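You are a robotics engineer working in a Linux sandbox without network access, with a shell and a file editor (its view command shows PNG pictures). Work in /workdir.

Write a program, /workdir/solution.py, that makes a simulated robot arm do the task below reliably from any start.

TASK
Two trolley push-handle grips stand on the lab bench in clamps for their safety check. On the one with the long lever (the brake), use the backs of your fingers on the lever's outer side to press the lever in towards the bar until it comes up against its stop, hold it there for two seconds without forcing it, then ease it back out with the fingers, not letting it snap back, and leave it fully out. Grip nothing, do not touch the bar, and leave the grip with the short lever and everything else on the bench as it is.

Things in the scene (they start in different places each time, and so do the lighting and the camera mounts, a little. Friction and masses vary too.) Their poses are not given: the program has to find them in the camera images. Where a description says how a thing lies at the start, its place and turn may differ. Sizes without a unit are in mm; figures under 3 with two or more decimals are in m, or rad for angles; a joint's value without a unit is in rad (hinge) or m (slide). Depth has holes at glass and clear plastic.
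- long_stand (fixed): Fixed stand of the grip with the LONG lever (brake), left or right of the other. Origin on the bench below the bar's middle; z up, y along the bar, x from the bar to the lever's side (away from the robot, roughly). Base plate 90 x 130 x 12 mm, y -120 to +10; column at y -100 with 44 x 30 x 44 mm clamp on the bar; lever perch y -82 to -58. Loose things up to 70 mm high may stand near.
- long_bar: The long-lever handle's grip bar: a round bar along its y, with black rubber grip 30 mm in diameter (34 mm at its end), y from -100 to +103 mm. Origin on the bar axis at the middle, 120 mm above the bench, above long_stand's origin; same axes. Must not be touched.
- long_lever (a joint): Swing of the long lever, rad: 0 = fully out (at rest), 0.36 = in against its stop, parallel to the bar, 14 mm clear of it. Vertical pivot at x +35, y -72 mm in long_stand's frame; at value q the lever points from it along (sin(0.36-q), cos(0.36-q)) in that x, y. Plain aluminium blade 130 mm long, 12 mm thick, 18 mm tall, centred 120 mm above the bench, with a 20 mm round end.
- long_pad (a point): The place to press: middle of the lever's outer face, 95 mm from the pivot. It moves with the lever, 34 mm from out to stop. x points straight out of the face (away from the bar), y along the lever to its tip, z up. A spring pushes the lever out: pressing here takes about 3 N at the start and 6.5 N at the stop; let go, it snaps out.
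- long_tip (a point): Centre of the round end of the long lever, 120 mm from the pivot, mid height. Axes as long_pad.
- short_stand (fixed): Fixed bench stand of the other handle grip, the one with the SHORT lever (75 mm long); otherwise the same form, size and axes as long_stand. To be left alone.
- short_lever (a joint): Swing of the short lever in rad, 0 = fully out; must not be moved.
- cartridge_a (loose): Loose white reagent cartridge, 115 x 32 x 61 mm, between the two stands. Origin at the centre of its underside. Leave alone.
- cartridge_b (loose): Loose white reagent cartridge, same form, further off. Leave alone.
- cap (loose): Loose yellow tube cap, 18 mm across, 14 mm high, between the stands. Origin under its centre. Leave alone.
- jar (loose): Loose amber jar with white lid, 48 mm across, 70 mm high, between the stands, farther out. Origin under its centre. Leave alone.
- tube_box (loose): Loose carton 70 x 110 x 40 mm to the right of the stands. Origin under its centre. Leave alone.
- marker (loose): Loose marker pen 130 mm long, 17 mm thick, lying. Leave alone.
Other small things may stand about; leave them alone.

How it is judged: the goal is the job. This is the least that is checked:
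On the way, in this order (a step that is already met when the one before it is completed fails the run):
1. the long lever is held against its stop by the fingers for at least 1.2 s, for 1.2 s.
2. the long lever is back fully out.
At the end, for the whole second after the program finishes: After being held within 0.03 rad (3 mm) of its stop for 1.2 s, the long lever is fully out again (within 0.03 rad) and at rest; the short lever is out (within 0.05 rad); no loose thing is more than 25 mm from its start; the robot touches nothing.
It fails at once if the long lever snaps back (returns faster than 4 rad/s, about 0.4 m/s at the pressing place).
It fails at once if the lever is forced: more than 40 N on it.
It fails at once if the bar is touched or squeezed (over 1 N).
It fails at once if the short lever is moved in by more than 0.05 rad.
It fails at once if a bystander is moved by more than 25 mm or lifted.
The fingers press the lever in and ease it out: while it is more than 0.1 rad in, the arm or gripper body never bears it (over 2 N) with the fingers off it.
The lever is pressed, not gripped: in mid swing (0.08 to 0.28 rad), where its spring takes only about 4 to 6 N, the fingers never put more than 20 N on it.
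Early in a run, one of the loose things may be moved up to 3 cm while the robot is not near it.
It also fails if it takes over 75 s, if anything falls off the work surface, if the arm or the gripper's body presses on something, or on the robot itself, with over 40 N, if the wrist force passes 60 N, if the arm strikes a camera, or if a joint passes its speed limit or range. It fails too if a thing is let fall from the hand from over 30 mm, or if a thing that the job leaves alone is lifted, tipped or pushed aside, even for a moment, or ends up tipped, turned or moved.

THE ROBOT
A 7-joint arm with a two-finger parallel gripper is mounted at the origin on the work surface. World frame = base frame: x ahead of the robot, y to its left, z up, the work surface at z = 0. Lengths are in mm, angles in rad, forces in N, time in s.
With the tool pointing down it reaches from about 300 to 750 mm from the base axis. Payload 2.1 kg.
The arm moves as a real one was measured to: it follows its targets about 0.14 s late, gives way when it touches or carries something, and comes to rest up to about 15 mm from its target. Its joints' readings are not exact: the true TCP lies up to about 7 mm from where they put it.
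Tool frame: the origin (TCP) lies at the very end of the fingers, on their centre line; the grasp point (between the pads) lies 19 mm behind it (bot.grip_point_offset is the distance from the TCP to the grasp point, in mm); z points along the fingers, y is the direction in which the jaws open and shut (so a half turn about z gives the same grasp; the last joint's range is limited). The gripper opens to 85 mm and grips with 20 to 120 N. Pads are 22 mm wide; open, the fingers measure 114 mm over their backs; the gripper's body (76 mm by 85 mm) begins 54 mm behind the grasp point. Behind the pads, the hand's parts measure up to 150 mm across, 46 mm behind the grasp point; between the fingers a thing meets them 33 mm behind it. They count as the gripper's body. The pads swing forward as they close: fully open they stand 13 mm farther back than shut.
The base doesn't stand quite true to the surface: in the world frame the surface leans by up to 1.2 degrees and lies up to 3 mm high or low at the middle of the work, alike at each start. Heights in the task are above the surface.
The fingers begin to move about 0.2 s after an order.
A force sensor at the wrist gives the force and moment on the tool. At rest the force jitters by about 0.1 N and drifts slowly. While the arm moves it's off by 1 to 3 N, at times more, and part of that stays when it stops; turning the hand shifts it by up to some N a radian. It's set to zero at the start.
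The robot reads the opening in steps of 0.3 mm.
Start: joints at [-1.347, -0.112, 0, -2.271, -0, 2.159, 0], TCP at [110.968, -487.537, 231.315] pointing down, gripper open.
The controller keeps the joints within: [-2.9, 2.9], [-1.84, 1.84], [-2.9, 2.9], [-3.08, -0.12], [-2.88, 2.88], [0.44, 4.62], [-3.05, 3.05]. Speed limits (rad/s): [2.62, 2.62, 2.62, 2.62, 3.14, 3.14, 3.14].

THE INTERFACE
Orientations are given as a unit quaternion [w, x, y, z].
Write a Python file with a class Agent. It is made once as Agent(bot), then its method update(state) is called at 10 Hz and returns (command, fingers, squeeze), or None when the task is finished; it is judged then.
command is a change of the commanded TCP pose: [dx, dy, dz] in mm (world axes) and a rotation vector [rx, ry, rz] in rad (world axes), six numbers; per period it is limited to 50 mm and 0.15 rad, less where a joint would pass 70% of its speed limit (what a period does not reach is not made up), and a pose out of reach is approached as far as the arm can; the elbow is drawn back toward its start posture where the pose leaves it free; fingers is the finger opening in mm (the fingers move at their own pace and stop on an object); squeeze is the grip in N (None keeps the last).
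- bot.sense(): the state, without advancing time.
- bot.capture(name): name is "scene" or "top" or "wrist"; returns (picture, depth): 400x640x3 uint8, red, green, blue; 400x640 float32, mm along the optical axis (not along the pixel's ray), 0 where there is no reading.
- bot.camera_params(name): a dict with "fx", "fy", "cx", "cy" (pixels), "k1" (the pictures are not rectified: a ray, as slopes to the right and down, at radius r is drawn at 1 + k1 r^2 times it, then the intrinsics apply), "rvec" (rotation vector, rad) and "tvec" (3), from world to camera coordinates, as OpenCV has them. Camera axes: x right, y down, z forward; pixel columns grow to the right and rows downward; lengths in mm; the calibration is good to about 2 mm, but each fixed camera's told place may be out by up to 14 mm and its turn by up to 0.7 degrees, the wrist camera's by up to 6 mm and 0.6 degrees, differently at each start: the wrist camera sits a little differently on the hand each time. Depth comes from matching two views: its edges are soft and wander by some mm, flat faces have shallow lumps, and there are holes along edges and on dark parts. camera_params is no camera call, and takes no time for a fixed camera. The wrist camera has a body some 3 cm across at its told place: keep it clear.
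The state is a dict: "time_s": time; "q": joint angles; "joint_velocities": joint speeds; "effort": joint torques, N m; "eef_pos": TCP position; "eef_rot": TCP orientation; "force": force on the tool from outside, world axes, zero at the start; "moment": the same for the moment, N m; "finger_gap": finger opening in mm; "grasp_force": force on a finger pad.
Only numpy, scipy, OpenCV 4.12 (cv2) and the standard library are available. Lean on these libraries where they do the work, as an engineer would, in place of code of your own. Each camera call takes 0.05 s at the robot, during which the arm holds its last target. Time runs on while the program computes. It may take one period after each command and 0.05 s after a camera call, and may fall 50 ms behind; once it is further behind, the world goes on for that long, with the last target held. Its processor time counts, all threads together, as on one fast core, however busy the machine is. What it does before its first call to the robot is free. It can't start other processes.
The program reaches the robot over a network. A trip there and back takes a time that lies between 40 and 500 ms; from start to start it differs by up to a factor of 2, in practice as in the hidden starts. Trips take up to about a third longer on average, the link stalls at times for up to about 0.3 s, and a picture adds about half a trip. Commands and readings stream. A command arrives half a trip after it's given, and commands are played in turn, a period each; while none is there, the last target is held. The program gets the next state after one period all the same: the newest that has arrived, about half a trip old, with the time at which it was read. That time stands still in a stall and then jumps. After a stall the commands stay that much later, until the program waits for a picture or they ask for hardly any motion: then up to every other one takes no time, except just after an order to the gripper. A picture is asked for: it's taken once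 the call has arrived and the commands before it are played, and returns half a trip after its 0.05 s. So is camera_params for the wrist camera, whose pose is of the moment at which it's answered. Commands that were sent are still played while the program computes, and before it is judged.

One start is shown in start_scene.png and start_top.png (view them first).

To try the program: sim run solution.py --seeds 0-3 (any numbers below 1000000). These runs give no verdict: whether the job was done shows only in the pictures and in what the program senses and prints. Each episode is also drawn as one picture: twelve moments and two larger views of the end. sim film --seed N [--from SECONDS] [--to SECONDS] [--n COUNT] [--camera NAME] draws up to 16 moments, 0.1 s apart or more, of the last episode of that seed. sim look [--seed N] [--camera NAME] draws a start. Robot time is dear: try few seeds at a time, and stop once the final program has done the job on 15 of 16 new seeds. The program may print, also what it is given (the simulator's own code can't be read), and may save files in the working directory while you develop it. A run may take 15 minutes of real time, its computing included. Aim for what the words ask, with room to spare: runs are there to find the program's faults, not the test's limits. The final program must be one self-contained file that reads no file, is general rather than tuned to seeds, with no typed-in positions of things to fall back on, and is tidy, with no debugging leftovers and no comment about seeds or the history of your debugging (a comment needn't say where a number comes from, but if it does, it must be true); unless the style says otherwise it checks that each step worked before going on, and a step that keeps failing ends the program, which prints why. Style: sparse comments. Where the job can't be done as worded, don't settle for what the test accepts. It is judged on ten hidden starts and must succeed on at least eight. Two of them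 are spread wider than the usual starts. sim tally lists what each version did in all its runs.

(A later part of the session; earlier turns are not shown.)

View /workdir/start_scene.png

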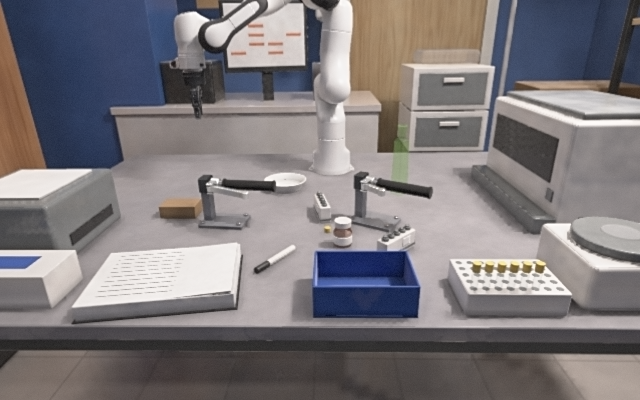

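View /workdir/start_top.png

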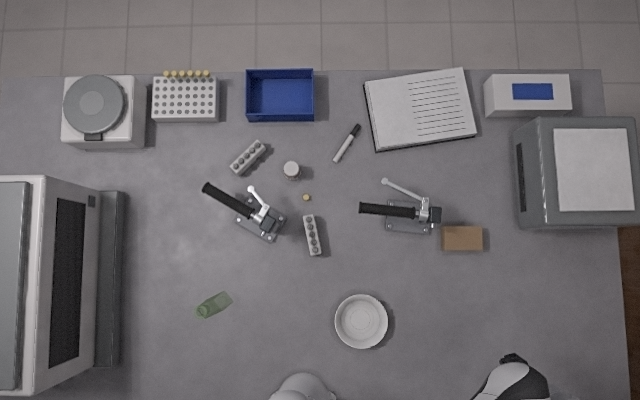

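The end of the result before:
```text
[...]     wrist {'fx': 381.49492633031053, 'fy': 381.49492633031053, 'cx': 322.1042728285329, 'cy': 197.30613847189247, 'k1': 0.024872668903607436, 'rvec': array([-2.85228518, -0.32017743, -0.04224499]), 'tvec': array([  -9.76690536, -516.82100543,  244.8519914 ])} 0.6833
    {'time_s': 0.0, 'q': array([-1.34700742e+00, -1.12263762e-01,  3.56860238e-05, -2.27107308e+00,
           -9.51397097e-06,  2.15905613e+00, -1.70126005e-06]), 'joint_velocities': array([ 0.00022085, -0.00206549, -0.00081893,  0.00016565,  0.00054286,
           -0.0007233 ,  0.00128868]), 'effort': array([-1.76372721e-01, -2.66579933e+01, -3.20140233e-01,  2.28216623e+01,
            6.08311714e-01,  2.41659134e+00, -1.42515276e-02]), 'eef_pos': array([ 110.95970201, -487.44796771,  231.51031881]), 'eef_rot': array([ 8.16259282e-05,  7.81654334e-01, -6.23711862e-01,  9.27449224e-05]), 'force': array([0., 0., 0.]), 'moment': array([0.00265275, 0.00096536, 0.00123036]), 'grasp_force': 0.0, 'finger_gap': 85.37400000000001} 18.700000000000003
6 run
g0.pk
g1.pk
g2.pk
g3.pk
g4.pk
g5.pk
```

```bash
cd /workdir; cat > u.py <<'E'
import pickle,cv2,numpy as np
from scipy.spatial.transform import Rotation as Rot
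def cloud(dep,c):
    v,u=np.indices(dep.shape);x=(u-c['cx'])/c['fx'];y=(v-c['cy'])/c['fy'];a,b=x,y
    for _ in range(4):
        k=1+c['k1']*(a*a+b*b);a,b=x/k,y/k
    R=cv2.Rodrigues(np.array(c['rvec']))[0]
    return (np.dstack([a*dep,b*dep,dep])-c['tvec'])@R
E
python3 -c "
from u import *
rows=[]
for i in range(6):
    d=pickle.load(open(f'data/g{i}.pk','rb'));im,dep,c=d['top'];P=cloud(dep,c)
    z=cv2.applyColorMap(np.clip((P[...,2]+20)/180*255,0,255).astype('u1'),cv2.COLORMAP_TURBO);z[dep==0]=0
    rows.append(cv2.resize(np.hstack([im[130:300,140:480,::-1],z[130:300,140:480]]),None,fx=2.5,fy=2.5,interpolation=0))
cv2.imwrite('m.png',np.vstack(rows[:3]));cv2.imwrite('m2.png',np.vstack(rows[3:]))
for n in ('top','scene','wrist'):
    c=d[n][2];R=cv2.Rodrigues(c['rvec'])[0];print(-R.T@c['tvec'])
st=d['st'];T=Rot.from_quat(st['eef_rot'],scalar_first=True).as_matrix();print(T.round(3));print(T.T@(-R.T@c['tvec']-st['eef_pos']));print((T.T@R.T).round(3))
dep=d['wrist'][1];print((dep>0).mean(),dep[dep>0].min())
"
```

View /workdir/m.png

View /workdir/m2.png

```text
[ 403.49910039  -40.3098848  1245.08162111]
[1578.0713262   -13.40867082  537.6191932 ]
[ 105.61281722 -418.79898174  374.97358243]
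[[ 0.222 -0.975  0.   ]
 [-0.975 -0.222 -0.   ]
 [ 0.     0.    -1.   ]]
[ -68.08790202  -10.02259884 -143.48019226]
[[ 0.     0.963  0.269]
 [-1.     0.     0.001]
 [ 0.001 -0.269  0.963]]
0.97921875 64.81819
```

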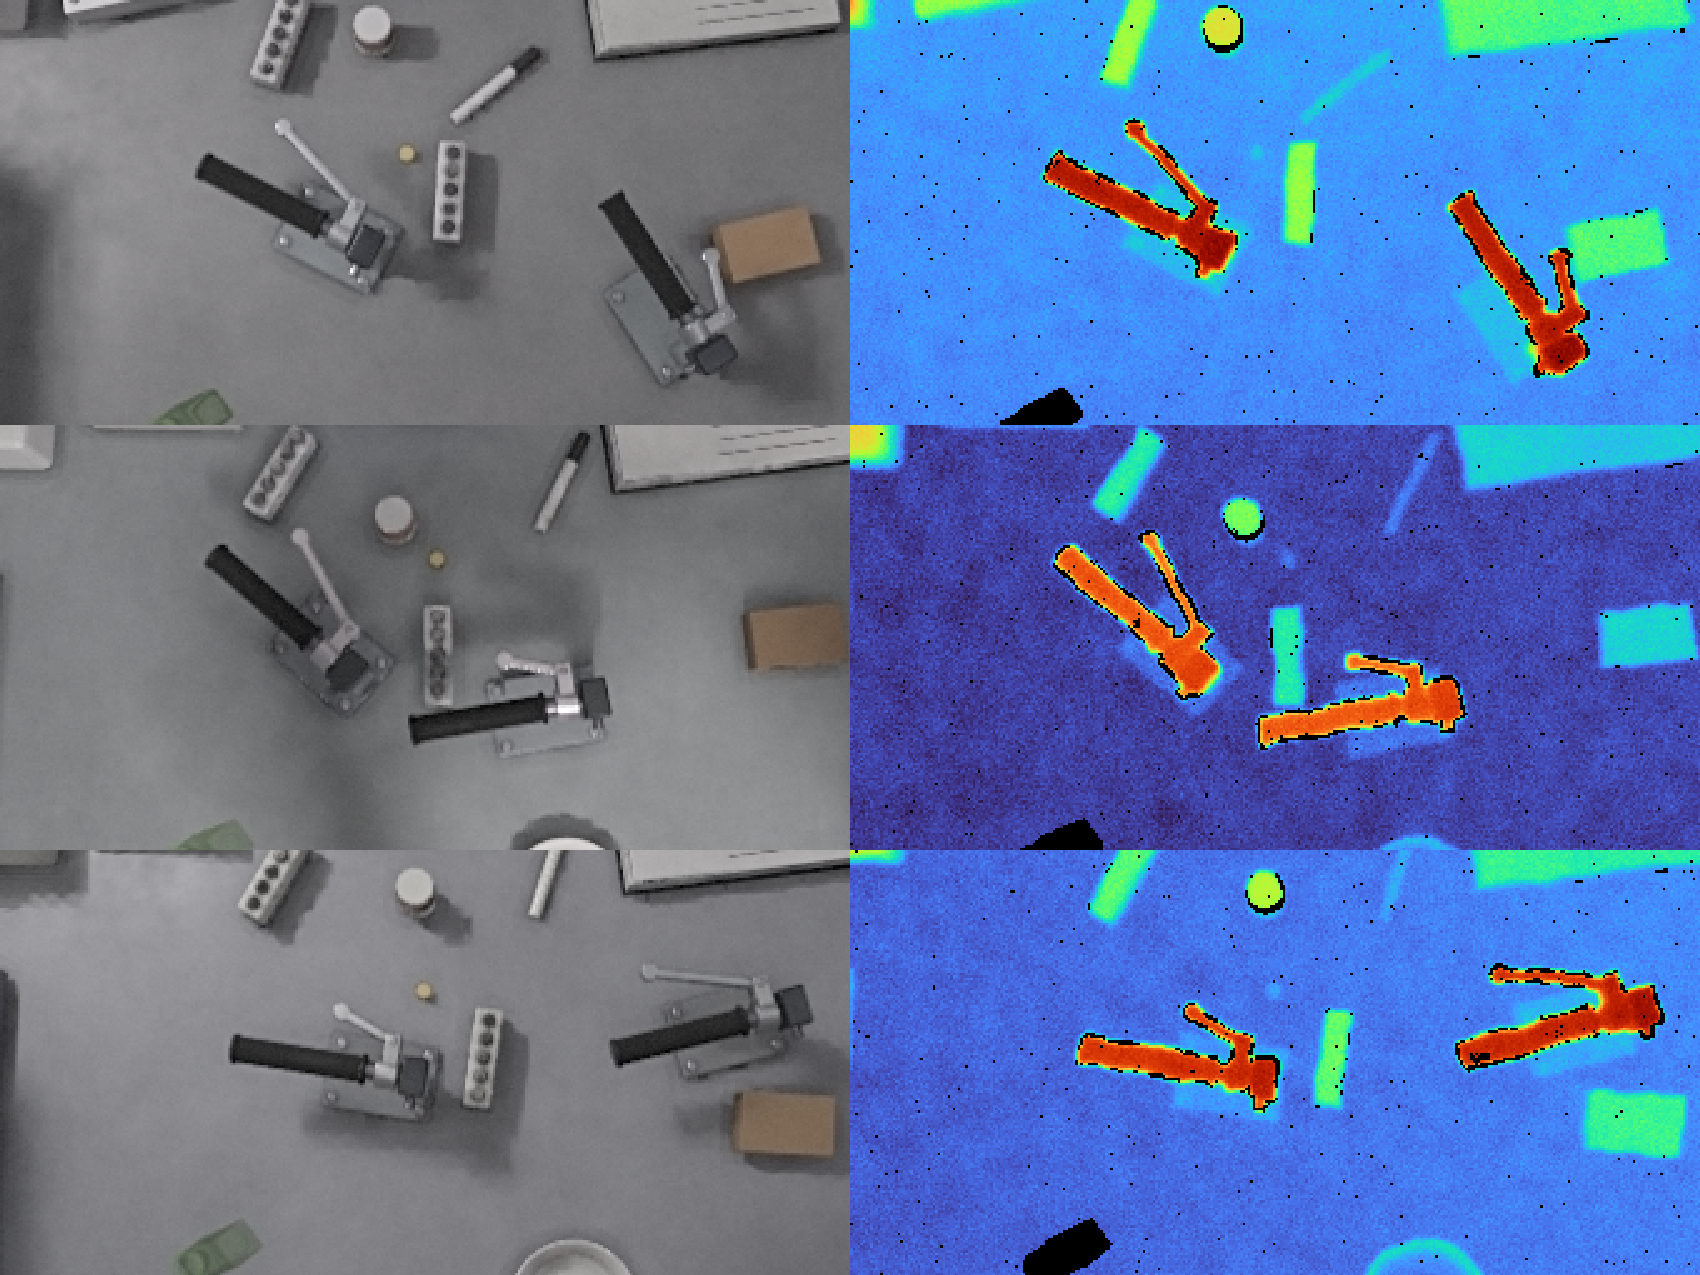

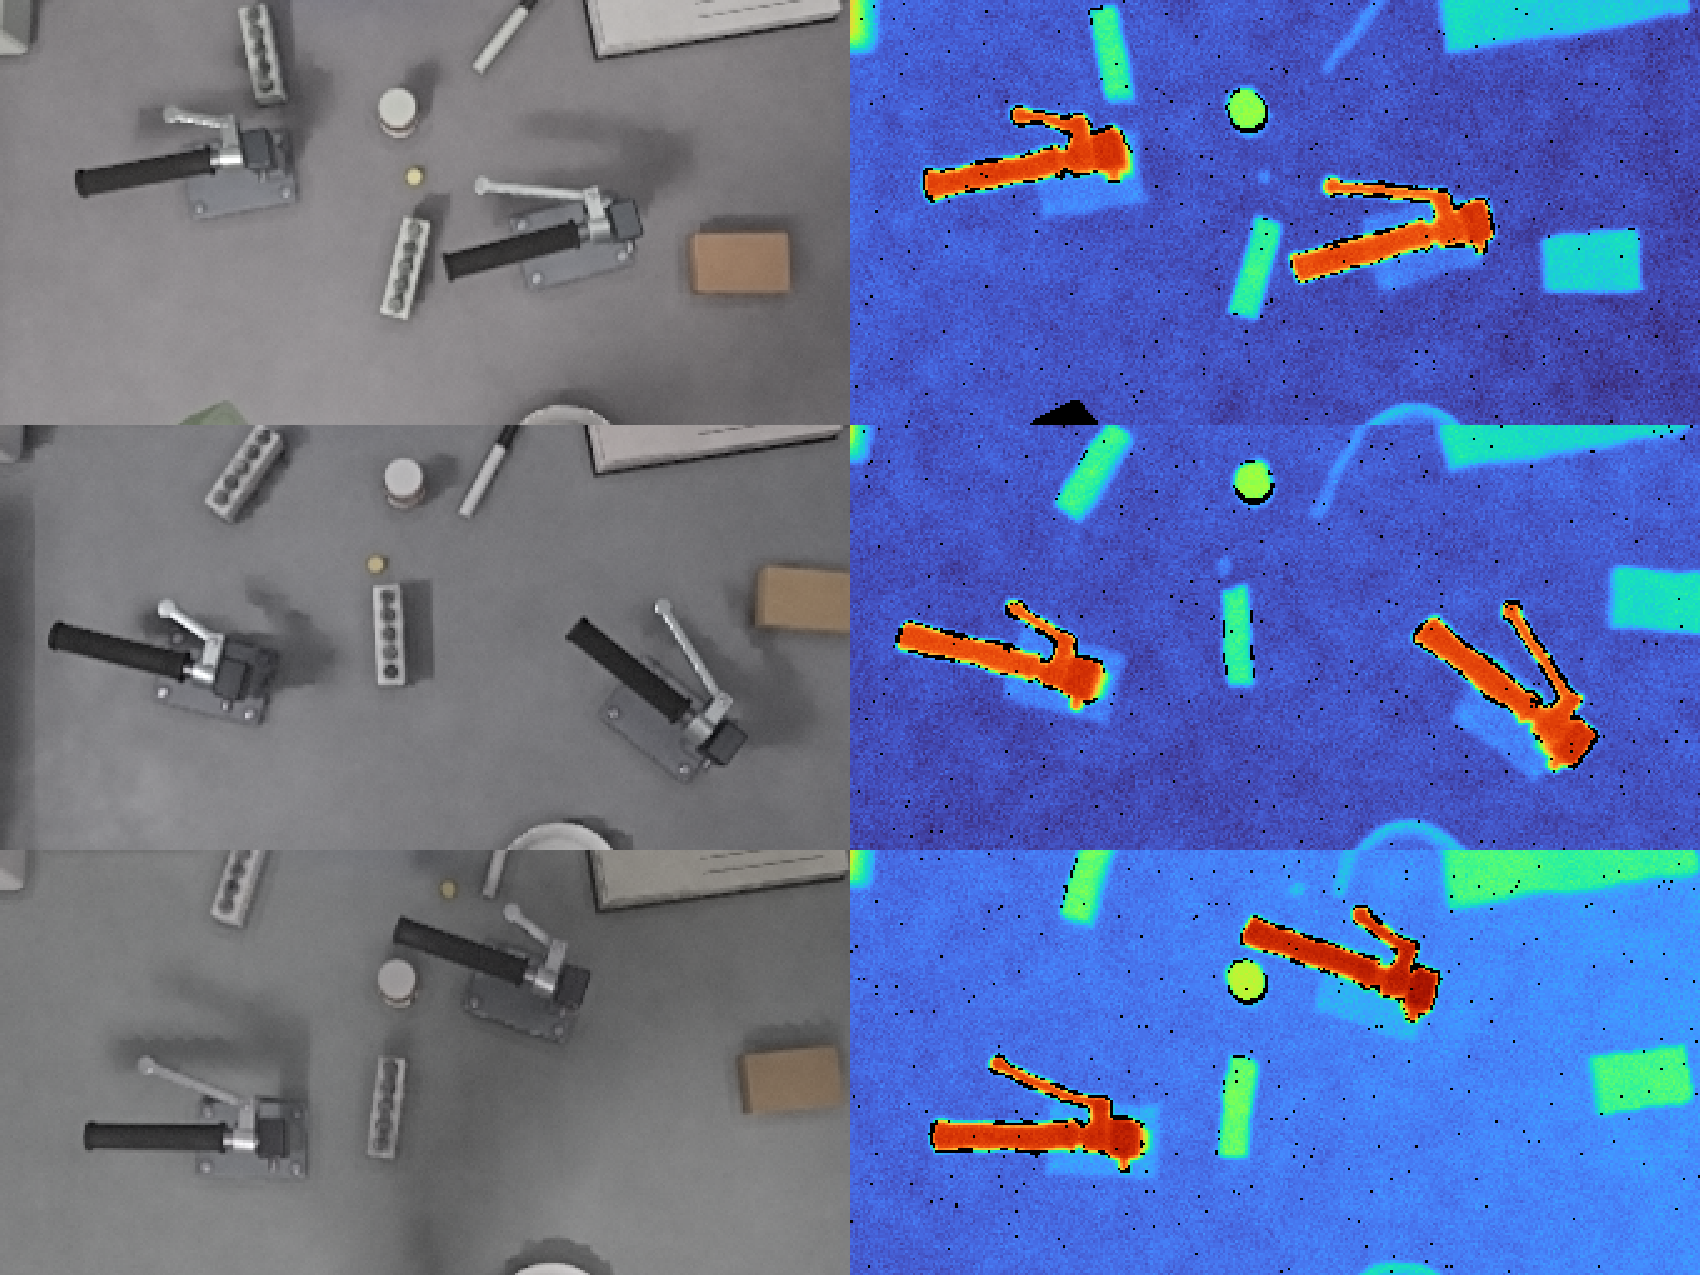

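```bash
cd /workdir; cat > vis.py <<'E'
"""Press the long brake lever to its stop with the backs of the shut fingers, hold it, ease it out."""
import cv2
import numpy as np
from scipy.optimize import least_squares
from scipy.spatial.transform import Rotation

# The grip, in the frame of its stand. A stand's pose is (x, y, z, yaw).
BAR_Z = 120.0
PIVOT = np.array([35.0, -72.0])
SWING = 0.36
LONG_TIP, SHORT_TIP = 120.0, 65.0


class Failure(Exception):
    pass


def turn(xy, angle):
    c, s = np.cos(angle), np.sin(angle)
    return np.asarray(xy) @ np.array([[c, s], [-s, c]])


def to_stand(points, stand):
    return np.column_stack([turn(points[:, :2] - stand[:2], -stand[3]), points[:, 2] - stand[2]])


def to_lever(xy, swing):
    """Stand x, y to (out of the lever's mid plane, along it from the pivot)."""
    return turn(xy - PIVOT, SWING - swing)


def point_cloud(depth, cam, stride=1):
    rows, cols = np.nonzero(depth[::stride, ::stride])
    rows, cols = rows * stride, cols * stride
    matrix = np.array([[cam["fx"], 0, cam["cx"]], [0, cam["fy"], cam["cy"]], [0, 0, 1]])
    pixels = np.column_stack([cols, rows]).astype(float)[:, None]
    slopes = cv2.undistortPoints(pixels, matrix, np.array([cam["k1"], 0, 0, 0]))[:, 0]
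    points = np.column_stack([slopes, np.ones(len(slopes))]) * depth[rows, cols, None]
    return (points - cam["tvec"]) @ Rotation.from_rotvec(cam["rvec"]).as_matrix()


def box_distance(points, centre, half):
    d = np.abs(points - centre) - half
    return np.linalg.norm(np.maximum(d, 0), axis=1) + np.minimum(d.max(axis=1), 0)


def grip_distance(points, swing=0.0, tip=LONG_TIP):
    """Signed distances from points in the stand's frame to the bar, clamp, perch and lever."""
    x, y, z = points[:, 0], points[:, 1], points[:, 2] - BAR_Z
    centred = np.column_stack([x, y, z])
    bar = np.maximum(np.hypot(x, z) - 15, np.abs(y - 1.5) - 101.5)
    clamp = box_distance(centred, [0, -100, 0], [22, 15, 22])
    perch = box_distance(centred, [14, -70, 0], [30, 12, 14])
    on_lever = np.column_stack([to_lever(points[:, :2], swing), z])
    blade = box_distance(on_lever, [0, tip / 2, 0], [6, tip / 2, 9])
    end = np.linalg.norm(on_lever - [0, tip, 0], axis=1) - 10
    return np.array([bar, clamp, perch, np.minimum(blade, end)])


def bench_plane(points):
    """Coefficients of z = a x + b y + c."""
    points = points[np.abs(points[:, 2]) < 45][::7]
    design = np.column_stack([points[:, :2], np.ones(len(points))])
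    plane = np.array([0, 0, np.median(points[:, 2])])
    for band in (15, 8, 5, 4):
        near = np.abs(design @ plane - points[:, 2]) < band
        plane = np.linalg.lstsq(design[near], points[near, 2], rcond=None)[0]
    return plane


def grip_template(yaw, tip, cell, half):
    """Plan view of a grip: positive on it, negative in a rim around it."""
    grid = (np.indices((2 * half + 1,) * 2).reshape(2, -1).T - half) * cell
    points = np.column_stack([turn(grid, -yaw), np.full(len(grid), BAR_Z)])
    distance = grip_distance(points, tip=tip).min(axis=0).reshape(2 * half + 1, -1)
    inside, rim = distance < 1, (distance > 5) & (distance < 22)
    return ((inside - 0.7 * rim) / inside.sum()).astype(np.float32)


CELL, HALF = 4.0, 36
YAWS = np.radians(np.arange(-120, 121, 4))
TEMPLATES = [grip_template(yaw, LONG_TIP, CELL, HALF) for yaw in YAWS]


def find_grips(points):
    """Rough poses of the things that look most like a grip in an overhead cloud."""
    corner, shape = np.array([100.0, -700.0]), (220, 350)
    points = points[np.all((points[:, :2] > corner) & (points[:, :2] < corner + CELL * (np.array(shape) - 1)), axis=1)]
    plane = bench_plane(points)
    height = points[:, 2] - points[:, :2] @ plane[:2] - plane[2]
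    cells = np.round((points[height > 95, :2] - corner) / CELL).astype(int)
    plan = np.zeros(shape, np.float32)
    plan[cells[:, 0], cells[:, 1]] = 1
    scores = np.array([cv2.filter2D(plan, -1, t, borderType=cv2.BORDER_CONSTANT) for t in TEMPLATES])
    best, which = scores.max(axis=0), scores.argmax(axis=0)
    found = []
    for _ in range(3):
        i, j = np.unravel_index(best.argmax(), shape)
        if best[i, j] < 0.45:
            break
        xy = corner + CELL * np.array([i, j])
        print(best[i,j])
        found.append(np.array([*xy, xy @ plane[:2] + plane[2], YAWS[which[i, j]]]))
        cv2.circle(best, (int(j), int(i)), int(90 / CELL), 0, -1)
    return found


def fit_grip(points, stand, swing=0.0, free_swing=False):
    """Refine a stand's pose, and the swing if it is free, against a cloud."""
    params = np.append(stand, swing)
    count = 5 if free_swing else 4

    def residual(free, near):
        p = np.concatenate([free, params[count:]])
        return grip_distance(to_stand(near, p[:4]), p[4]).min(axis=0)

    points = points[np.abs(points[:, 2] - stand[2] - BAR_Z) < 45]
    points = points[np.linalg.norm(points[:, :2] - stand[:2], axis=1) < 170]
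    for reach, scale in ((30, 6.0), (10, 2.0), (5, 1.5)):
        near = points[residual(params[:count], points) < reach]
        if len(near) < 150:
            raise Failure("the grip is not in view")
        near = near[:: 1 + len(near) // 2500]
        params[:count] = least_squares(residual, params[:count], args=(near,), loss="cauchy", f_scale=scale,
                                       x_scale=[1, 1, 1, 0.01, 0.01][:count], max_nfev=20).x
    return params[:4], params[4]


def lever_cover(points, stand, start, end, swing=0.0):
    """Share of the lever's length from start to end on which the cloud has points."""
    local = to_stand(points, stand)
    out, along = to_lever(local[:, :2], swing).T
    on = (np.abs(out) < 8) & (np.abs(local[:, 2] - BAR_Z) < 20)
    return np.mean(np.histogram(along[on], np.arange(start, end + 1, 5))[0] > 0)
E
cat > t1.py <<'E'
from vis import *
import pickle,time
for i in range(6):
    d=pickle.load(open(f'data/g{i}.pk','rb'));im,dep,c=d['top'];t=time.process_time();P=point_cloud(dep,c)
    for g in find_grips(P):
        s,_=fit_grip(P,g);print(i,g.round(2),s.round(2),lever_cover(P,s,85,125),lever_cover(P,s,20,70))
    print(time.process_time()-t)
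E
python3 t1.py
```

```text
0.831562
0.74173355
0.48457792
0 [ 5.200e+02  1.400e+02  1.395e+01 -4.200e-01] [ 5.1769e+02  1.4146e+02  1.2550e+01 -4.5000e-01] 1.0 1.0
0 [ 448.   -276.     13.5    -0.98] [ 450.25 -273.77   12.12   -0.96] 0.0 1.0
0 [ 596.   -648.     15.95   -1.54] [ 606.94 -651.73   41.6    -1.55] 1.0 1.0
0.8927351880000001
0.8341935
0.78768
0.5021104
1 [532.   164.    -8.03  -0.7 ] [530.93 164.64  -9.14  -0.71] 1.0 1.0
1 [ 4.20e+02 -8.40e+01 -7.82e+00  1.40e-01] [ 4.1909e+02 -8.4980e+01 -9.4600e+00  1.7000e-01] 0.0 1.0
1 [ 572.   -652.     -5.79   -1.54] [ 578.39 -655.31   19.31   -1.54] 1.0 1.0
0.8989407670000003
0.82169056
0.76703995
0.537013
2 [ 5.32e+02 -3.08e+02  8.66e+00  2.80e-01] [ 5.3044e+02 -3.0580e+02  8.2900e+00  2.9000e-01] 1.0 1.0
2 [ 4.84e+02  1.12e+02  3.57e+00 -1.40e-01] [ 4.8563e+02  1.1608e+02  2.7400e+00 -1.6000e-01] 0.0 1.0
2 [ 576.   -680.     13.17    1.61] [ 585.37 -668.24   39.01    1.52] 0.0 0.0
0.8661059349999998
0.83102894
0.75856
0.48785943
3 [ 4.64e+02 -1.16e+02 -4.75e+00  2.10e-01] [ 4.6213e+02 -1.1688e+02 -6.3000e+00  2.4000e-01] 1.0 1.0
3 [ 5.56e+02  2.88e+02 -1.64e+00  1.40e-01] [ 5.5477e+02  2.8707e+02 -3.3500e+00  1.8000e-01] 0.0 1.0
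Traceback (most recent call last):
  File "/workdir/t1.py", line 6, in <module>
    s,_=fit_grip(P,g);print(i,g.round(2),s.round(2),lever_cover(P,s,85,125),lever_cover(P,s,20,70))
        ~~~~~~~~^^^^^
  File "/workdir/vis.py", line 122, in fit_grip
    raise Failure("the grip is not in view")
vis.Failure: the grip is not in view
```

```bash
cd /workdir; python3 - <<'E'
s=open('vis.py').read()
s=s.replace("""    scores = np.array([cv2""","""    bulky = cv2.morphologyEx(cv2.morphologyEx(plan, cv2.MORPH_CLOSE, np.ones((3, 3))), cv2.MORPH_OPEN, np.ones((22, 22)))
    plan[cv2.dilate(bulky, np.ones((7, 7))) > 0] = 0
    scores = np.array([cv2""").replace("< 0.45","< 0.55")
open('vis.py','w').write(s)
E
python3 t1.py
cat > exp.py <<'E'

import pickle,os,time
def hand(stand,swing,out,along,z):
    a=stand[3]-(SWING-swing)
    xy=stand[:2]+turn(PIVOT,stand[3])+turn([out,along],a)
    return np.array([*xy,stand[2]+z,a+np.pi/2])
class Agent:
    def __init__(s,bot):
        s.bot=bot;s.g=s.run();s.log=[];s.pics=[];s.tag=''
    def update(s,st):
        s.st=st
        try: c=next(s.g)
        except StopIteration:
            pickle.dump((s.log,s.pics),open(f'/workdir/data/e{s.stand[0]:.0f}.pk','wb'));return None
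        s.log.append((st,s.cmd.copy(),s.tag))
        return c,0.0,40.
    def pose(s):
        R=Rotation.from_quat(s.st['eef_rot'],scalar_first=True).as_matrix()
        return np.array([*s.st['eef_pos'],np.arctan2(R[1,0],R[0,0])])
    def step(s,t):
        d=t-s.cmd;s.cmd=t.copy();return [*d[:3],0,0,d[3]]
    def move(s,t,v=200):
        a=s.cmd.copy();n=int(max(np.linalg.norm((t-a)[:3])/v,abs(t-a)[3]/0.7)*15)+3
        for i in range(1,n+1):
            u=i/n;yield s.step(a+(t-a)*u*u*(3-2*u))
    def wait(s,n):
        for i in range(n): yield [0]*6
    def look(s):
        im,dep=s.bot.capture('wrist');c=s.bot.camera_params('wrist');s.pics.append((im,dep,c,s.bot.sense(),s.stand.copy()))
        return point_cloud(dep,c,2)
    def run(s):
        s.cmd=s.pose();im,dep=s.bot.capture('top');P=point_cloud(dep,s.bot.camera_params('top'))
        G=[fit_grip(P,g)[0] for g in find_grips(P)]
        s.stand=max(G,key=lambda g:lever_cover(P,g,85,125));print(s.stand)
        yield from s.move(hand(s.stand,0,0,70,210),300);yield from s.wait(8)
        P=s.look();s.stand,_=fit_grip(P,s.stand);print(s.stand,s.cmd-s.pose())
        yield from s.move(hand(s.stand,0,40,92,170));yield from s.wait(8)
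        P=s.look();s.stand,_=fit_grip(P,s.stand);print(s.stand,s.cmd-s.pose())
        yield from s.move(hand(s.stand,0,40,92,104),60);yield from s.wait(10)
        P=s.look();print(fit_grip(P,s.stand,0,True),s.cmd-s.pose())
        s.tag='press';f0=s.st['force'].copy()
        def path(d): return hand(s.stand,np.clip(d/92,0,SWING),14-min(d,0)-max(d-92*SWING,0),92,104)
        d=-26
        while d<60:
            n=turn([1,0],s.cmd[3]-np.pi/2);f=(s.st['force']-f0)[:2]@n
            if f>14:break
            d+=0.6;yield s.step(path(d))
        s.tag='hold';yield from s.wait(20);P=s.look();print(d,fit_grip(P,s.stand,0.36,True))
        s.tag='back'
        while d>-26:
            d-=1;yield s.step(path(d))
        yield from s.wait(10);P=s.look();print(d,fit_grip(P,s.stand,0,True))
        yield from s.move(hand(s.stand,0,40,92,200),100)
E
cat vis.py exp.py > e1.py; sim run e1.py --seeds 1-2
```

```text
0.831562
0.74173355
0 [ 5.200e+02  1.400e+02  1.395e+01 -4.200e-01] [ 5.1769e+02  1.4146e+02  1.2550e+01 -4.5000e-01] 1.0 1.0
0 [ 448.   -276.     13.5    -0.98] [ 450.25 -273.77   12.12   -0.96] 0.0 1.0
0.806941101
0.8341935
0.78768
1 [532.   164.    -8.03  -0.7 ] [530.93 164.64  -9.14  -0.71] 1.0 1.0
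1 [ 4.20e+02 -8.40e+01 -7.82e+00  1.40e-01] [ 4.1909e+02 -8.4980e+01 -9.4600e+00  1.7000e-01] 0.0 1.0
0.7643454260000002
0.82169056
0.76703995
2 [ 5.32e+02 -3.08e+02  8.66e+00  2.80e-01] [ 5.3044e+02 -3.0580e+02  8.2900e+00  2.9000e-01] 1.0 1.0
2 [ 4.84e+02  1.12e+02  3.57e+00 -1.40e-01] [ 4.8563e+02  1.1608e+02  2.7400e+00 -1.6000e-01] 0.0 1.0
0.7481808970000001
0.83102894
0.75856
3 [ 4.64e+02 -1.16e+02 -4.75e+00  2.10e-01] [ 4.6213e+02 -1.1688e+02 -6.3000e+00  2.4000e-01] 1.0 1.0
3 [ 5.56e+02  2.88e+02 -1.64e+00  1.40e-01] [ 5.5477e+02  2.8707e+02 -3.3500e+00  1.8000e-01] 0.0 1.0
0.731819024
0.8264516
0.73841274
4 [ 440.   -256.     -3.03   -0.7 ] [ 441.19 -256.87   -4.09   -0.68] 1.0 1.0
4 [ 4.84e+02  2.92e+02 -4.45e+00 -2.80e-01] [ 4.8307e+02  2.9178e+02 -6.0800e+00 -2.8000e-01] 0.0 1.0
0.7337984239999997
0.85827464
0.76111996
5 [424.  236.    3.6   0. ] [4.2615e+02 2.3710e+02 2.1100e+00 2.0000e-02] 1.0 1.0
5 [ 6.24e+02 -8.80e+01  9.53e+00 -3.50e-01] [ 6.2369e+02 -8.6730e+01  7.9700e+00 -3.2000e-01] 0.0 1.0
0.7589032059999994
seed 1: ran (44.28 s, 1.02 s of it while the program computed)
  peaks (forces smoothed over 0.04 s; joint_speed as a share of its limit): {'wrist_N': 11.12, 'joint_speed': 0.16}
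  printed:
    0.83102894
    0.75856
    [ 4.62125916e+02 -1.16876368e+02 -6.30093595e+00  2.37932643e-01]
    [ 4.78298555e+02 -1.36387934e+02  5.78825828e+00  2.26363364e-01] [ 3.9907057  -3.26522595  1.77752911  0.01807979]
    [ 4.77590282e+02 -1.36263759e+02  5.02385759e+00  2.30191297e-01] [ 3.57438411 -2.53663114  3.38613851 -0.01049414]
    (array([ 4.77154872e+02, -1.37647480e+02,  4.65421321e+00,  2.30512617e-01]), np.float64(0.008715891529926202)) [-0.33015441 -0.73780573 -0.41246408 -0.0065003 ]
    60.40000000000011 (array([ 4.76245085e+02, -1.38044144e+02,  5.33523981e+00,  2.20513016e-01]), np.float64(0.33845869331319645))
    -26.599999999999888 (array([ 4.77195135e+02, -1.37893776e+02,  4.82468832e+00,  2.31303473e-01]), np.float64(0.012944139484889778))
seed 2: ran (42.2 s, 1.02 s of it while the program computed)
  peaks (forces smoothed over 0.04 s; joint_speed as a share of its limit): {'wrist_N': 12.7, 'joint_speed': 0.17}
  printed:
    0.831562
    0.74173355
    [ 5.17687142e+02  1.41457935e+02  1.25459892e+01 -4.52742124e-01]
    [ 5.13843887e+02  1.36641000e+02  1.69245407e+00 -4.61794999e-01] [3.23651541 0.08155095 3.06479504 0.01640898]
    [ 5.13683804e+02  1.36831377e+02  1.71834195e+00 -4.60767975e-01] [ 4.40784557 -0.40764614  3.44558017  0.01567854]
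    (array([ 5.12223842e+02,  1.34442335e+02,  1.71765892e+00, -4.58983234e-01]), np.float64(0.01370979007791484)) [-0.68508138  1.78622067  0.04145689  0.00961321]
    60.40000000000011 (array([ 5.09317881e+02,  1.33235565e+02,  1.87949486e+00, -4.64824093e-01]), np.float64(0.3446107302579725))
    -26.599999999999888 (array([ 5.12216333e+02,  1.34399275e+02,  1.98195599e+00, -4.60328417e-01]), np.float64(0.012986116543228012))
seed 1 drawn, picture: /workdir/pics/film_8_1.png
seed 2 drawn, picture: /workdir/pics/film_8_2.png
2 run
```

View /workdir/pics/film_8_1.png

```bash
cd /workdir; cat > t2.py <<'E'
from vis import *
import pickle,glob
rows=[]
for fn in sorted(glob.glob('data/e*.pk')):
    log,pics=pickle.load(open(fn,'rb'));print(fn)
    f0=None
    for i,(st,c,tag) in enumerate(log):
        if tag and f0 is None:f0=st['force'];print('f0',f0)
        if tag and i%5==0:
            a=c[3]-np.pi/2;f=st['force']-f0
            print(tag,round(st['time_s'],1),'err',turn((st['eef_pos']-c[:3])[:2],-a).round(1),round(st['eef_pos'][2]-c[2],1),'pos',turn(st['eef_pos'][:2]-pics[2][4][:2],-pics[2][4][3]).round(1),'f',turn(f[:2],-a).round(1),f[2].round(1),st['finger_gap'].__round__(1))
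    for k in (0,2,3):
        im,dep,c,st,stand=pics[k]
        z=cv2.applyColorMap(np.clip((dep-60)/200*255,0,255).astype('u1'),cv2.COLORMAP_TURBO);z[dep==0]=0
        if len(rows)<3:rows.append(np.hstack([im[...,::-1],z]))
cv2.imwrite('m.png',np.vstack(rows))
E
python3 t2.py
```

View /workdir/m.png

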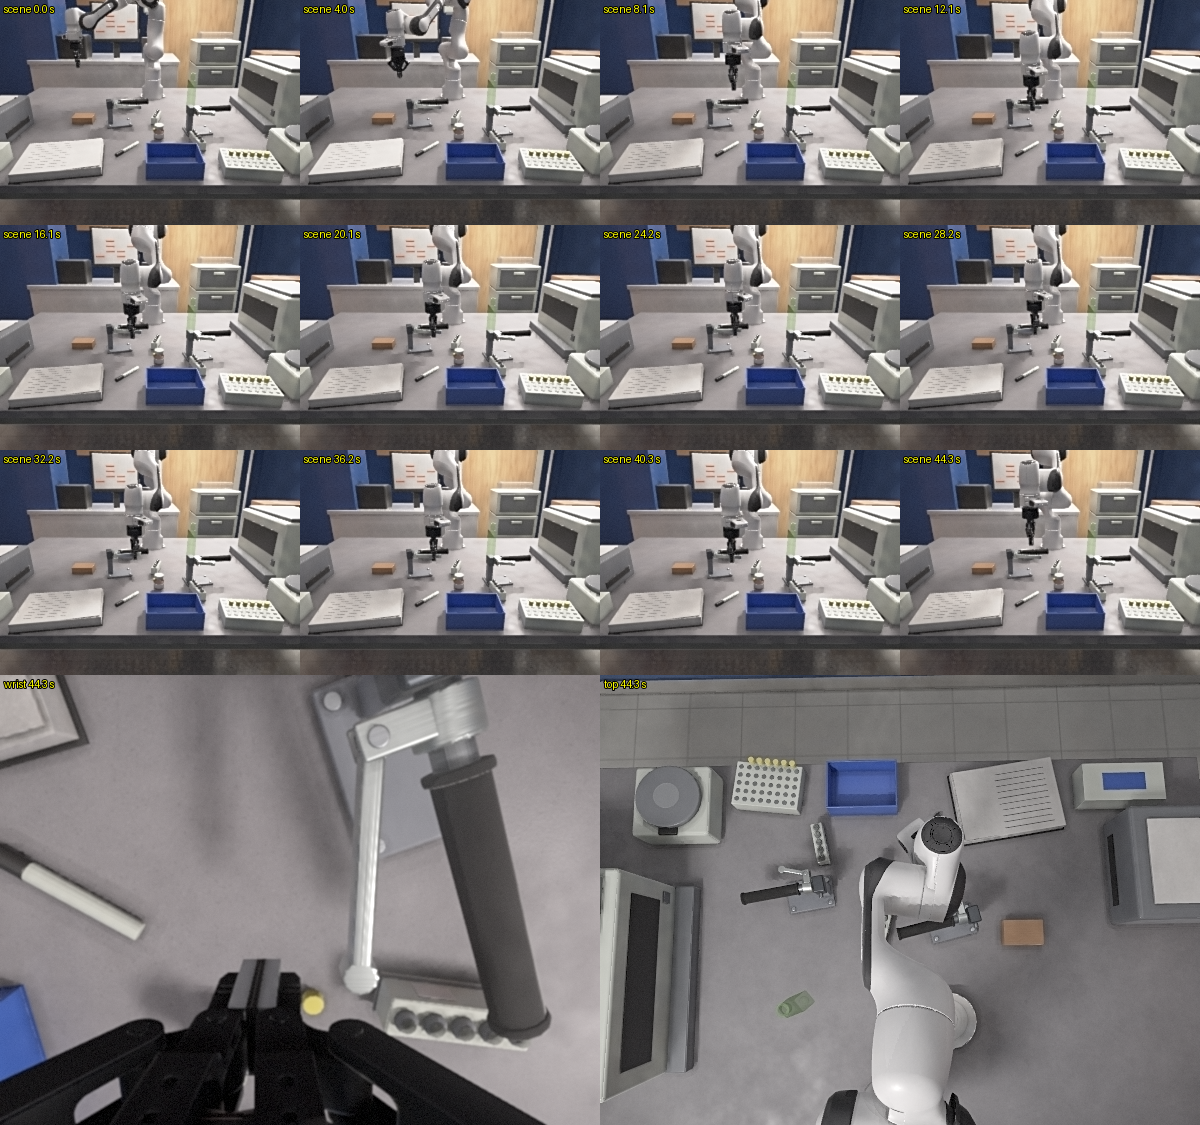

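```text
data/e478.pk
f0 [-4.6404455   9.16661453  0.33891363]
press 13.9 err [1.4 0.6] 0.4 pos [105.3   0.5] f [0.  0.3] 0.2 0.0
press 14.4 err [3.9 0.5] -0.2 pos [104.7   0.5] f [-0.   0.2] 0.2 0.0
press 14.9 err [5.3 0.3] -2.3 pos [103.1   0.9] f [0.1 0.2] -0.2 0.0
press 15.4 err [6.6 0.1] -4.3 pos [101.5   1.3] f [0.5 0. ] -0.1 0.0
press 15.9 err [ 8.  -0.1] -6.3 pos [100.    1.7] f [ 0.1 -0. ] -0.4 0.0
press 16.4 err [ 8.9 -0.3] -7.5 pos [97.9  2.3] f [ 0.2 -0.1] -0.2 0.0
press 16.9 err [ 8.9 -0.3] -7.3 pos [95.1  3.3] f [0.4 0. ] -0.3 0.0
press 17.4 err [ 8.9 -0.4] -7.3 pos [92.2  4.3] f [ 0.2 -0.2] -0.4 0.0
press 17.9 err [ 8.8 -0.5] -7.3 pos [89.4  5.3] f [0.4 0.5] -0.3 0.0
press 18.4 err [ 8.8 -1. ] -7.3 pos [86.5  6.4] f [ 0.7 -0.2] -0.3 0.0
press 18.9 err [ 8.8 -0.6] -7.3 pos [84.1  8.4] f [ 0.3 -0.5] 0.2 0.0
press 19.4 err [10. -1.] -7.2 pos [82.5  9.3] f [ 1.5 -0.2] -0.8 -0.0
press 19.9 err [13.2 -1.4] -7.1 pos [82.8  9.6] f [2.  0.1] -1.4 -0.0
press 20.4 err [15.3 -1.7] -7.1 pos [82.1 10.4] f [2.4 0.1] -1.6 -0.0
press 20.9 err [15.7 -1.7] -7.1 pos [79.9 11.9] f [ 2.6 -0.5] -1.7 -0.0
press 21.4 err [16.3 -1.6] -7.1 pos [77.6 13.2] f [2.8 0.5] -1.4 -0.0
press 21.9 err [16.8 -1.6] -7.1 pos [75.3 14.6] f [2.8 0.6] -1.3 -0.0
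press 22.4 err [17.3 -1.5] -7.1 pos [73.  15.8] f [3.1 1.1] -1.6 -0.0
press 22.9 err [17.8 -1.5] -7.2 pos [70.6 17.1] f [3.8 0.9] -1.4 -0.0
press 23.4 err [18.3 -1.5] -7.2 pos [68.2 18.2] f [3.4 0.6] -1.7 -0.0
press 23.9 err [18.8 -0.7] -7.2 pos [65.7 19.3] f [3.5 0.5] -1.6 -0.0
press 24.4 err [20.  -0.2] -7.2 pos [63.9 19.8] f [ 3.5 -0.4] -2.3 -0.0
press 24.9 err [20.4  0.3] -7.2 pos [61.4 20.3] f [3.7 0.1] -2.5 -0.0
press 25.4 err [20.9  0.7] -7.2 pos [58.8 20.7] f [3.9 0.4] -1.9 -0.0
press 25.9 err [21.3  1.1] -7.2 pos [56.2 21.1] f [4.4 0.7] -2.3 -0.0
press 26.4 err [21.8  1.3] -7.3 pos [53.7 21.3] f [4.5 0.6] -2.6 -0.0
press 26.9 err [22.4  1.5] -7.3 pos [51.3 21.5] f [4.7 0.9] -2.1 -0.0
press 27.4 err [24.4  1.6] -7.3 pos [50.3 21.6] f [6.1 0.7] -3.1 -0.0
press 27.9 err [27.4  1.6] -7.2 pos [50.3 21.6] f [7.2 0.6] -3.7 -0.0
hold 28.4 err [28.6  1.5] -7.1 pos [50.3 21.5] f [8.9 0.6] -4.4 -0.0
hold 28.9 err [28.6  1.5] -7.1 pos [50.4 21.5] f [9.  0.8] -4.3 -0.0
hold 29.4 err [28.6  1.5] -7.1 pos [50.4 21.5] f [8.8 0.6] -4.4 -0.0
hold 29.9 err [28.6  1.5] -7.1 pos [50.4 21.5] f [8.9 0.7] -4.3 -0.0
back 31.0 err [25.6  1.5] -7.1 pos [50.4 21.5] f [8.6 0.7] -4.5 -0.0
back 31.5 err [20.7  1.5] -7.1 pos [50.4 21.5] f [8.7 0.8] -4.3 -0.0
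back 32.0 err [15.7  1.5] -7.1 pos [50.4 21.5] f [8.4 0.9] -4.5 -0.0
back 32.5 err [10.8  1.5] -7.0 pos [50.5 21.5] f [7.5 0.3] -5.2 -0.0
back 33.0 err [5.9 1.5] -6.9 pos [50.7 21.5] f [ 6.1 -0. ] -6.7 -0.0
back 33.5 err [2.2 1.5] -6.3 pos [51.9 21.4] f [3.6 0.7] -5.4 -0.0
back 34.0 err [1.1 2. ] -5.5 pos [55.9 20.9] f [ 3.5 -0.1] -5.4 -0.0
back 34.5 err [0.4 1.9] -5.5 pos [60.3 19.5] f [3.8 0.4] -4.8 -0.0
back 35.0 err [-0.2  1.7] -5.4 pos [64.5 18. ] f [ 2.9 -0.8] -4.5 -0.0
back 35.5 err [-1.1  1.5] -5.4 pos [68.5 16.2] f [3.7 0.2] -4.0 -0.0
back 36.0 err [-1.5  1.1] -4.2 pos [72.7 14. ] f [2.6 0.3] -3.9 -0.0
back 36.5 err [-2.2  0.8] -3.8 pos [76.5 11.8] f [2.9 0.8] -3.4 -0.0
back 37.0 err [-3.   0.2] -3.7 pos [80.2  9.5] f [2.5 0.6] -2.3 -0.0
back 37.5 err [-5.5 -0.6] -2.2 pos [82.2  7.9] f [0.9 0.5] -1.1 -0.0
back 38.0 err [-8.4 -1.1] -0.4 pos [84.1  6.7] f [-0.3 -0.2] -0.1 0.0
back 38.5 err [-8.4 -1.4] -0.7 pos [88.7  4.6] f [ 0.2 -0. ] -0.0 0.0
back 39.0 err [-8.4 -1.7] -0.7 pos [93.2  2.6] f [-0.3  0.3] -0.2 0.0
back 39.5 err [-7.4 -2.1] -0.8 pos [97.7  0.5] f [-0.3  0.2] -0.4 0.0
back 40.0 err [-3.9 -2.3] -1.1 pos [100.9  -1. ] f [-0.2 -0.2] -0.2 0.0
back 40.5 err [-3.9 -2.3] -2.0 pos [101.  -1.] f [-0.   0.1] -0.4 0.0
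back 41.6 err [-3.  -2.4] -26.9 pos [101.6  -1.3] f [-0.1 -0. ] -0.4 0.0
back 42.1 err [ 3.  -2.7] -44.9 pos [106.8  -3.7] f [-0.8 -0.7] -0.1 0.0
back 42.6 err [ 2.8 -2.7] -28.3 pos [106.5  -3.5] f [-0.1 -0.4] 0.3 0.0
data/e514.pk
f0 [-1.61378201  2.62870541  0.33632635]
press 12.4 err [ 4.5 -0.5] -0.1 pos [106.1  -1. ] f [-0.1 -0.1] -0.4 0.0
press 12.9 err [5.2 0.2] -1.1 pos [104.2   0.4] f [-0.5 -0. ] 0.2 0.0
press 13.4 err [5.7 0.8] -2.3 pos [102.1   1.9] f [-0.  -0.2] -0.4 0.0
press 13.9 err [6.2 1.5] -3.4 pos [100.    3.5] f [ 0.3 -0. ] -0.7 0.0
press 14.4 err [6.8 2.2] -4.6 pos [97.9  5. ] f [0.1 0.2] -0.6 0.0
press 14.9 err [7.2 2.9] -5.7 pos [95.8  6.5] f [ 0.1 -0. ] -0.5 0.0
press 15.4 err [7.7 3.5] -6.8 pos [93.7  8. ] f [-0.4  0.1] -0.0 0.0
press 15.9 err [8.1 4. ] -7.6 pos [91.4  9.4] f [-0.7  0.1] -0.1 0.0
press 16.4 err [8.6 3.7] -7.5 pos [89.  10.2] f [0.6 0. ] -0.2 -0.0
press 16.9 err [11.6  3.1] -7.5 pos [88.9 10.4] f [ 2.5 -0.8] -0.5 -0.0
press 17.4 err [13.5  2.7] -7.5 pos [87.9 11.2] f [ 2.2 -0. ] -0.8 -0.0
press 17.9 err [14.2  2.6] -7.5 pos [85.9 12.6] f [ 2.8 -0.3] -0.7 -0.0
press 18.4 err [15.   2.4] -7.5 pos [83.8 13.9] f [ 3.2 -0.4] -0.4 -0.0
press 18.9 err [15.7  2.3] -7.5 pos [81.6 15.2] f [ 3.3 -0.1] -1.2 -0.0
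press 19.4 err [16.9  2. ] -7.5 pos [79.9 16.1] f [ 3.4 -0.4] -1.3 -0.0
press 19.9 err [17.6  1.8] -7.6 pos [77.7 17.3] f [ 3.1 -0.2] -1.5 -0.0
press 20.4 err [18.3  1.6] -7.6 pos [75.4 18.4] f [ 3.3 -0.7] -1.8 -0.0
press 20.9 err [18.9  1.5] -7.6 pos [73.  19.5] f [ 4.  -1.1] -1.6 -0.0
press 21.4 err [19.5  1.3] -7.6 pos [70.6 20.6] f [ 3.6 -0.3] -1.7 -0.0
press 21.9 err [20.1  1.5] -7.6 pos [68.2 21.5] f [ 4.7 -0.7] -1.6 -0.0
press 22.4 err [20.5  2.3] -7.7 pos [65.6 22.3] f [ 4.7 -0.2] -1.7 -0.0
press 22.9 err [20.7  2.8] -7.7 pos [62.9 22.8] f [ 4.6 -0.2] -1.9 -0.0
press 23.4 err [21.1  3.2] -7.7 pos [60.2 23.2] f [4.6 0.3] -1.3 -0.0
press 23.9 err [21.5  3.5] -7.7 pos [57.6 23.5] f [ 5.2 -0.1] -1.8 -0.0
press 24.4 err [22.4  3.7] -7.6 pos [55.5 23.7] f [5.5 0.3] -2.0 -0.0
press 24.9 err [24.7  3.8] -7.6 pos [54.8 23.8] f [ 6.8 -0. ] -2.5 -0.0
press 25.4 err [27.7  3.9] -7.5 pos [54.8 23.9] f [8.  0.3] -2.9 -0.0
press 25.9 err [30.7  3.9] -7.4 pos [54.8 23.9] f [9.9 0.5] -3.4 -0.0
hold 26.4 err [33.1  4. ] -7.4 pos [54.8 24. ] f [10.9  0.3] -4.1 -0.0
hold 26.9 err [33.1  4.1] -7.3 pos [54.9 24.1] f [11.8  0.2] -4.1 -0.0
hold 27.4 err [33.2  4.1] -7.3 pos [54.9 24.1] f [11.3  0.4] -3.7 -0.0
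hold 27.9 err [33.2  4.1] -7.3 pos [54.9 24.1] f [11.6  0.4] -3.8 -0.0
back 28.4 err [32.2  4.1] -7.3 pos [54.9 24.1] f [11.9  0.2] -4.0 -0.0
back 29.4 err [27.2  4. ] -7.3 pos [55. 24.] f [10.7  1.1] -3.8 -0.0
back 29.9 err [22.3  4. ] -7.3 pos [55.1 24. ] f [9.7 2.3] -4.0 -0.0
back 30.4 err [17.4  3.9] -7.3 pos [55.2 23.9] f [8.7 2.9] -4.1 -0.0
back 30.9 err [12.6  3.9] -7.2 pos [55.3 23.9] f [6.9 3.4] -5.2 -0.0
back 31.4 err [8.3 3.7] -6.8 pos [56.  23.7] f [5.5 2.6] -5.1 -0.0
back 31.9 err [6.4 2.7] -4.7 pos [59.2 21.8] f [4.9 3.1] -4.5 -0.0
back 32.4 err [6.  2.2] -3.6 pos [63.9 19.9] f [4.3 3.3] -3.4 -0.0
back 32.9 err [4.8 2.4] -3.5 pos [67.6 18.5] f [3.5 3. ] -3.5 -0.0
back 33.4 err [4.  2.5] -3.5 pos [71.7 16.9] f [4.1 3.4] -3.4 -0.0
back 33.9 err [3.3 2. ] -2.9 pos [75.7 14.5] f [2.8 2. ] -3.0 -0.0
back 34.4 err [2.4 2.1] -2.8 pos [79.5 12.5] f [2.8 2.3] -2.0 -0.0
back 34.9 err [1.4 2.1] -2.7 pos [83.1 10.4] f [3.2 2.1] -2.3 -0.0
back 35.4 err [0.8 1.4] -2.7 pos [87.   8.3] f [2.8 2.7] -3.1 -0.0
back 35.9 err [-2.5 -1.1] -1.9 pos [87.7  5.3] f [0.5 0.6] 0.1 -0.0
back 36.4 err [-4.8 -3.9] -1.4 pos [89.3  1.7] f [-0.3 -0.3] -0.3 0.0
back 36.9 err [-5.3 -4. ] -1.0 pos [93.4  0.1] f [-0.2  0.3] -0.6 0.0
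back 37.4 err [-5.7 -3.7] -1.1 pos [97.8 -1.3] f [-0.8  0.5] 0.1 0.0
back 37.9 err [-2.2 -3.4] -1.1 pos [102.1  -2.6] f [0.2 0.1] -0.0 0.0
back 38.4 err [-2.1 -3. ] -1.3 pos [102.4  -2.3] f [-0.1 -0.2] -0.3 0.0
back 39.4 err [-2.1 -2.8] -14.5 pos [102.4  -2.1] f [ 0.1 -0.3] -0.3 0.0
back 39.9 err [1.2 2. ] -38.7 pos [106.9   1.3] f [-0.5 -0. ] -1.4 0.0
back 40.4 err [1.4 2.9] -31.7 pos [107.2   2.2] f [-0.2  0.1] -1.1 0.0
```

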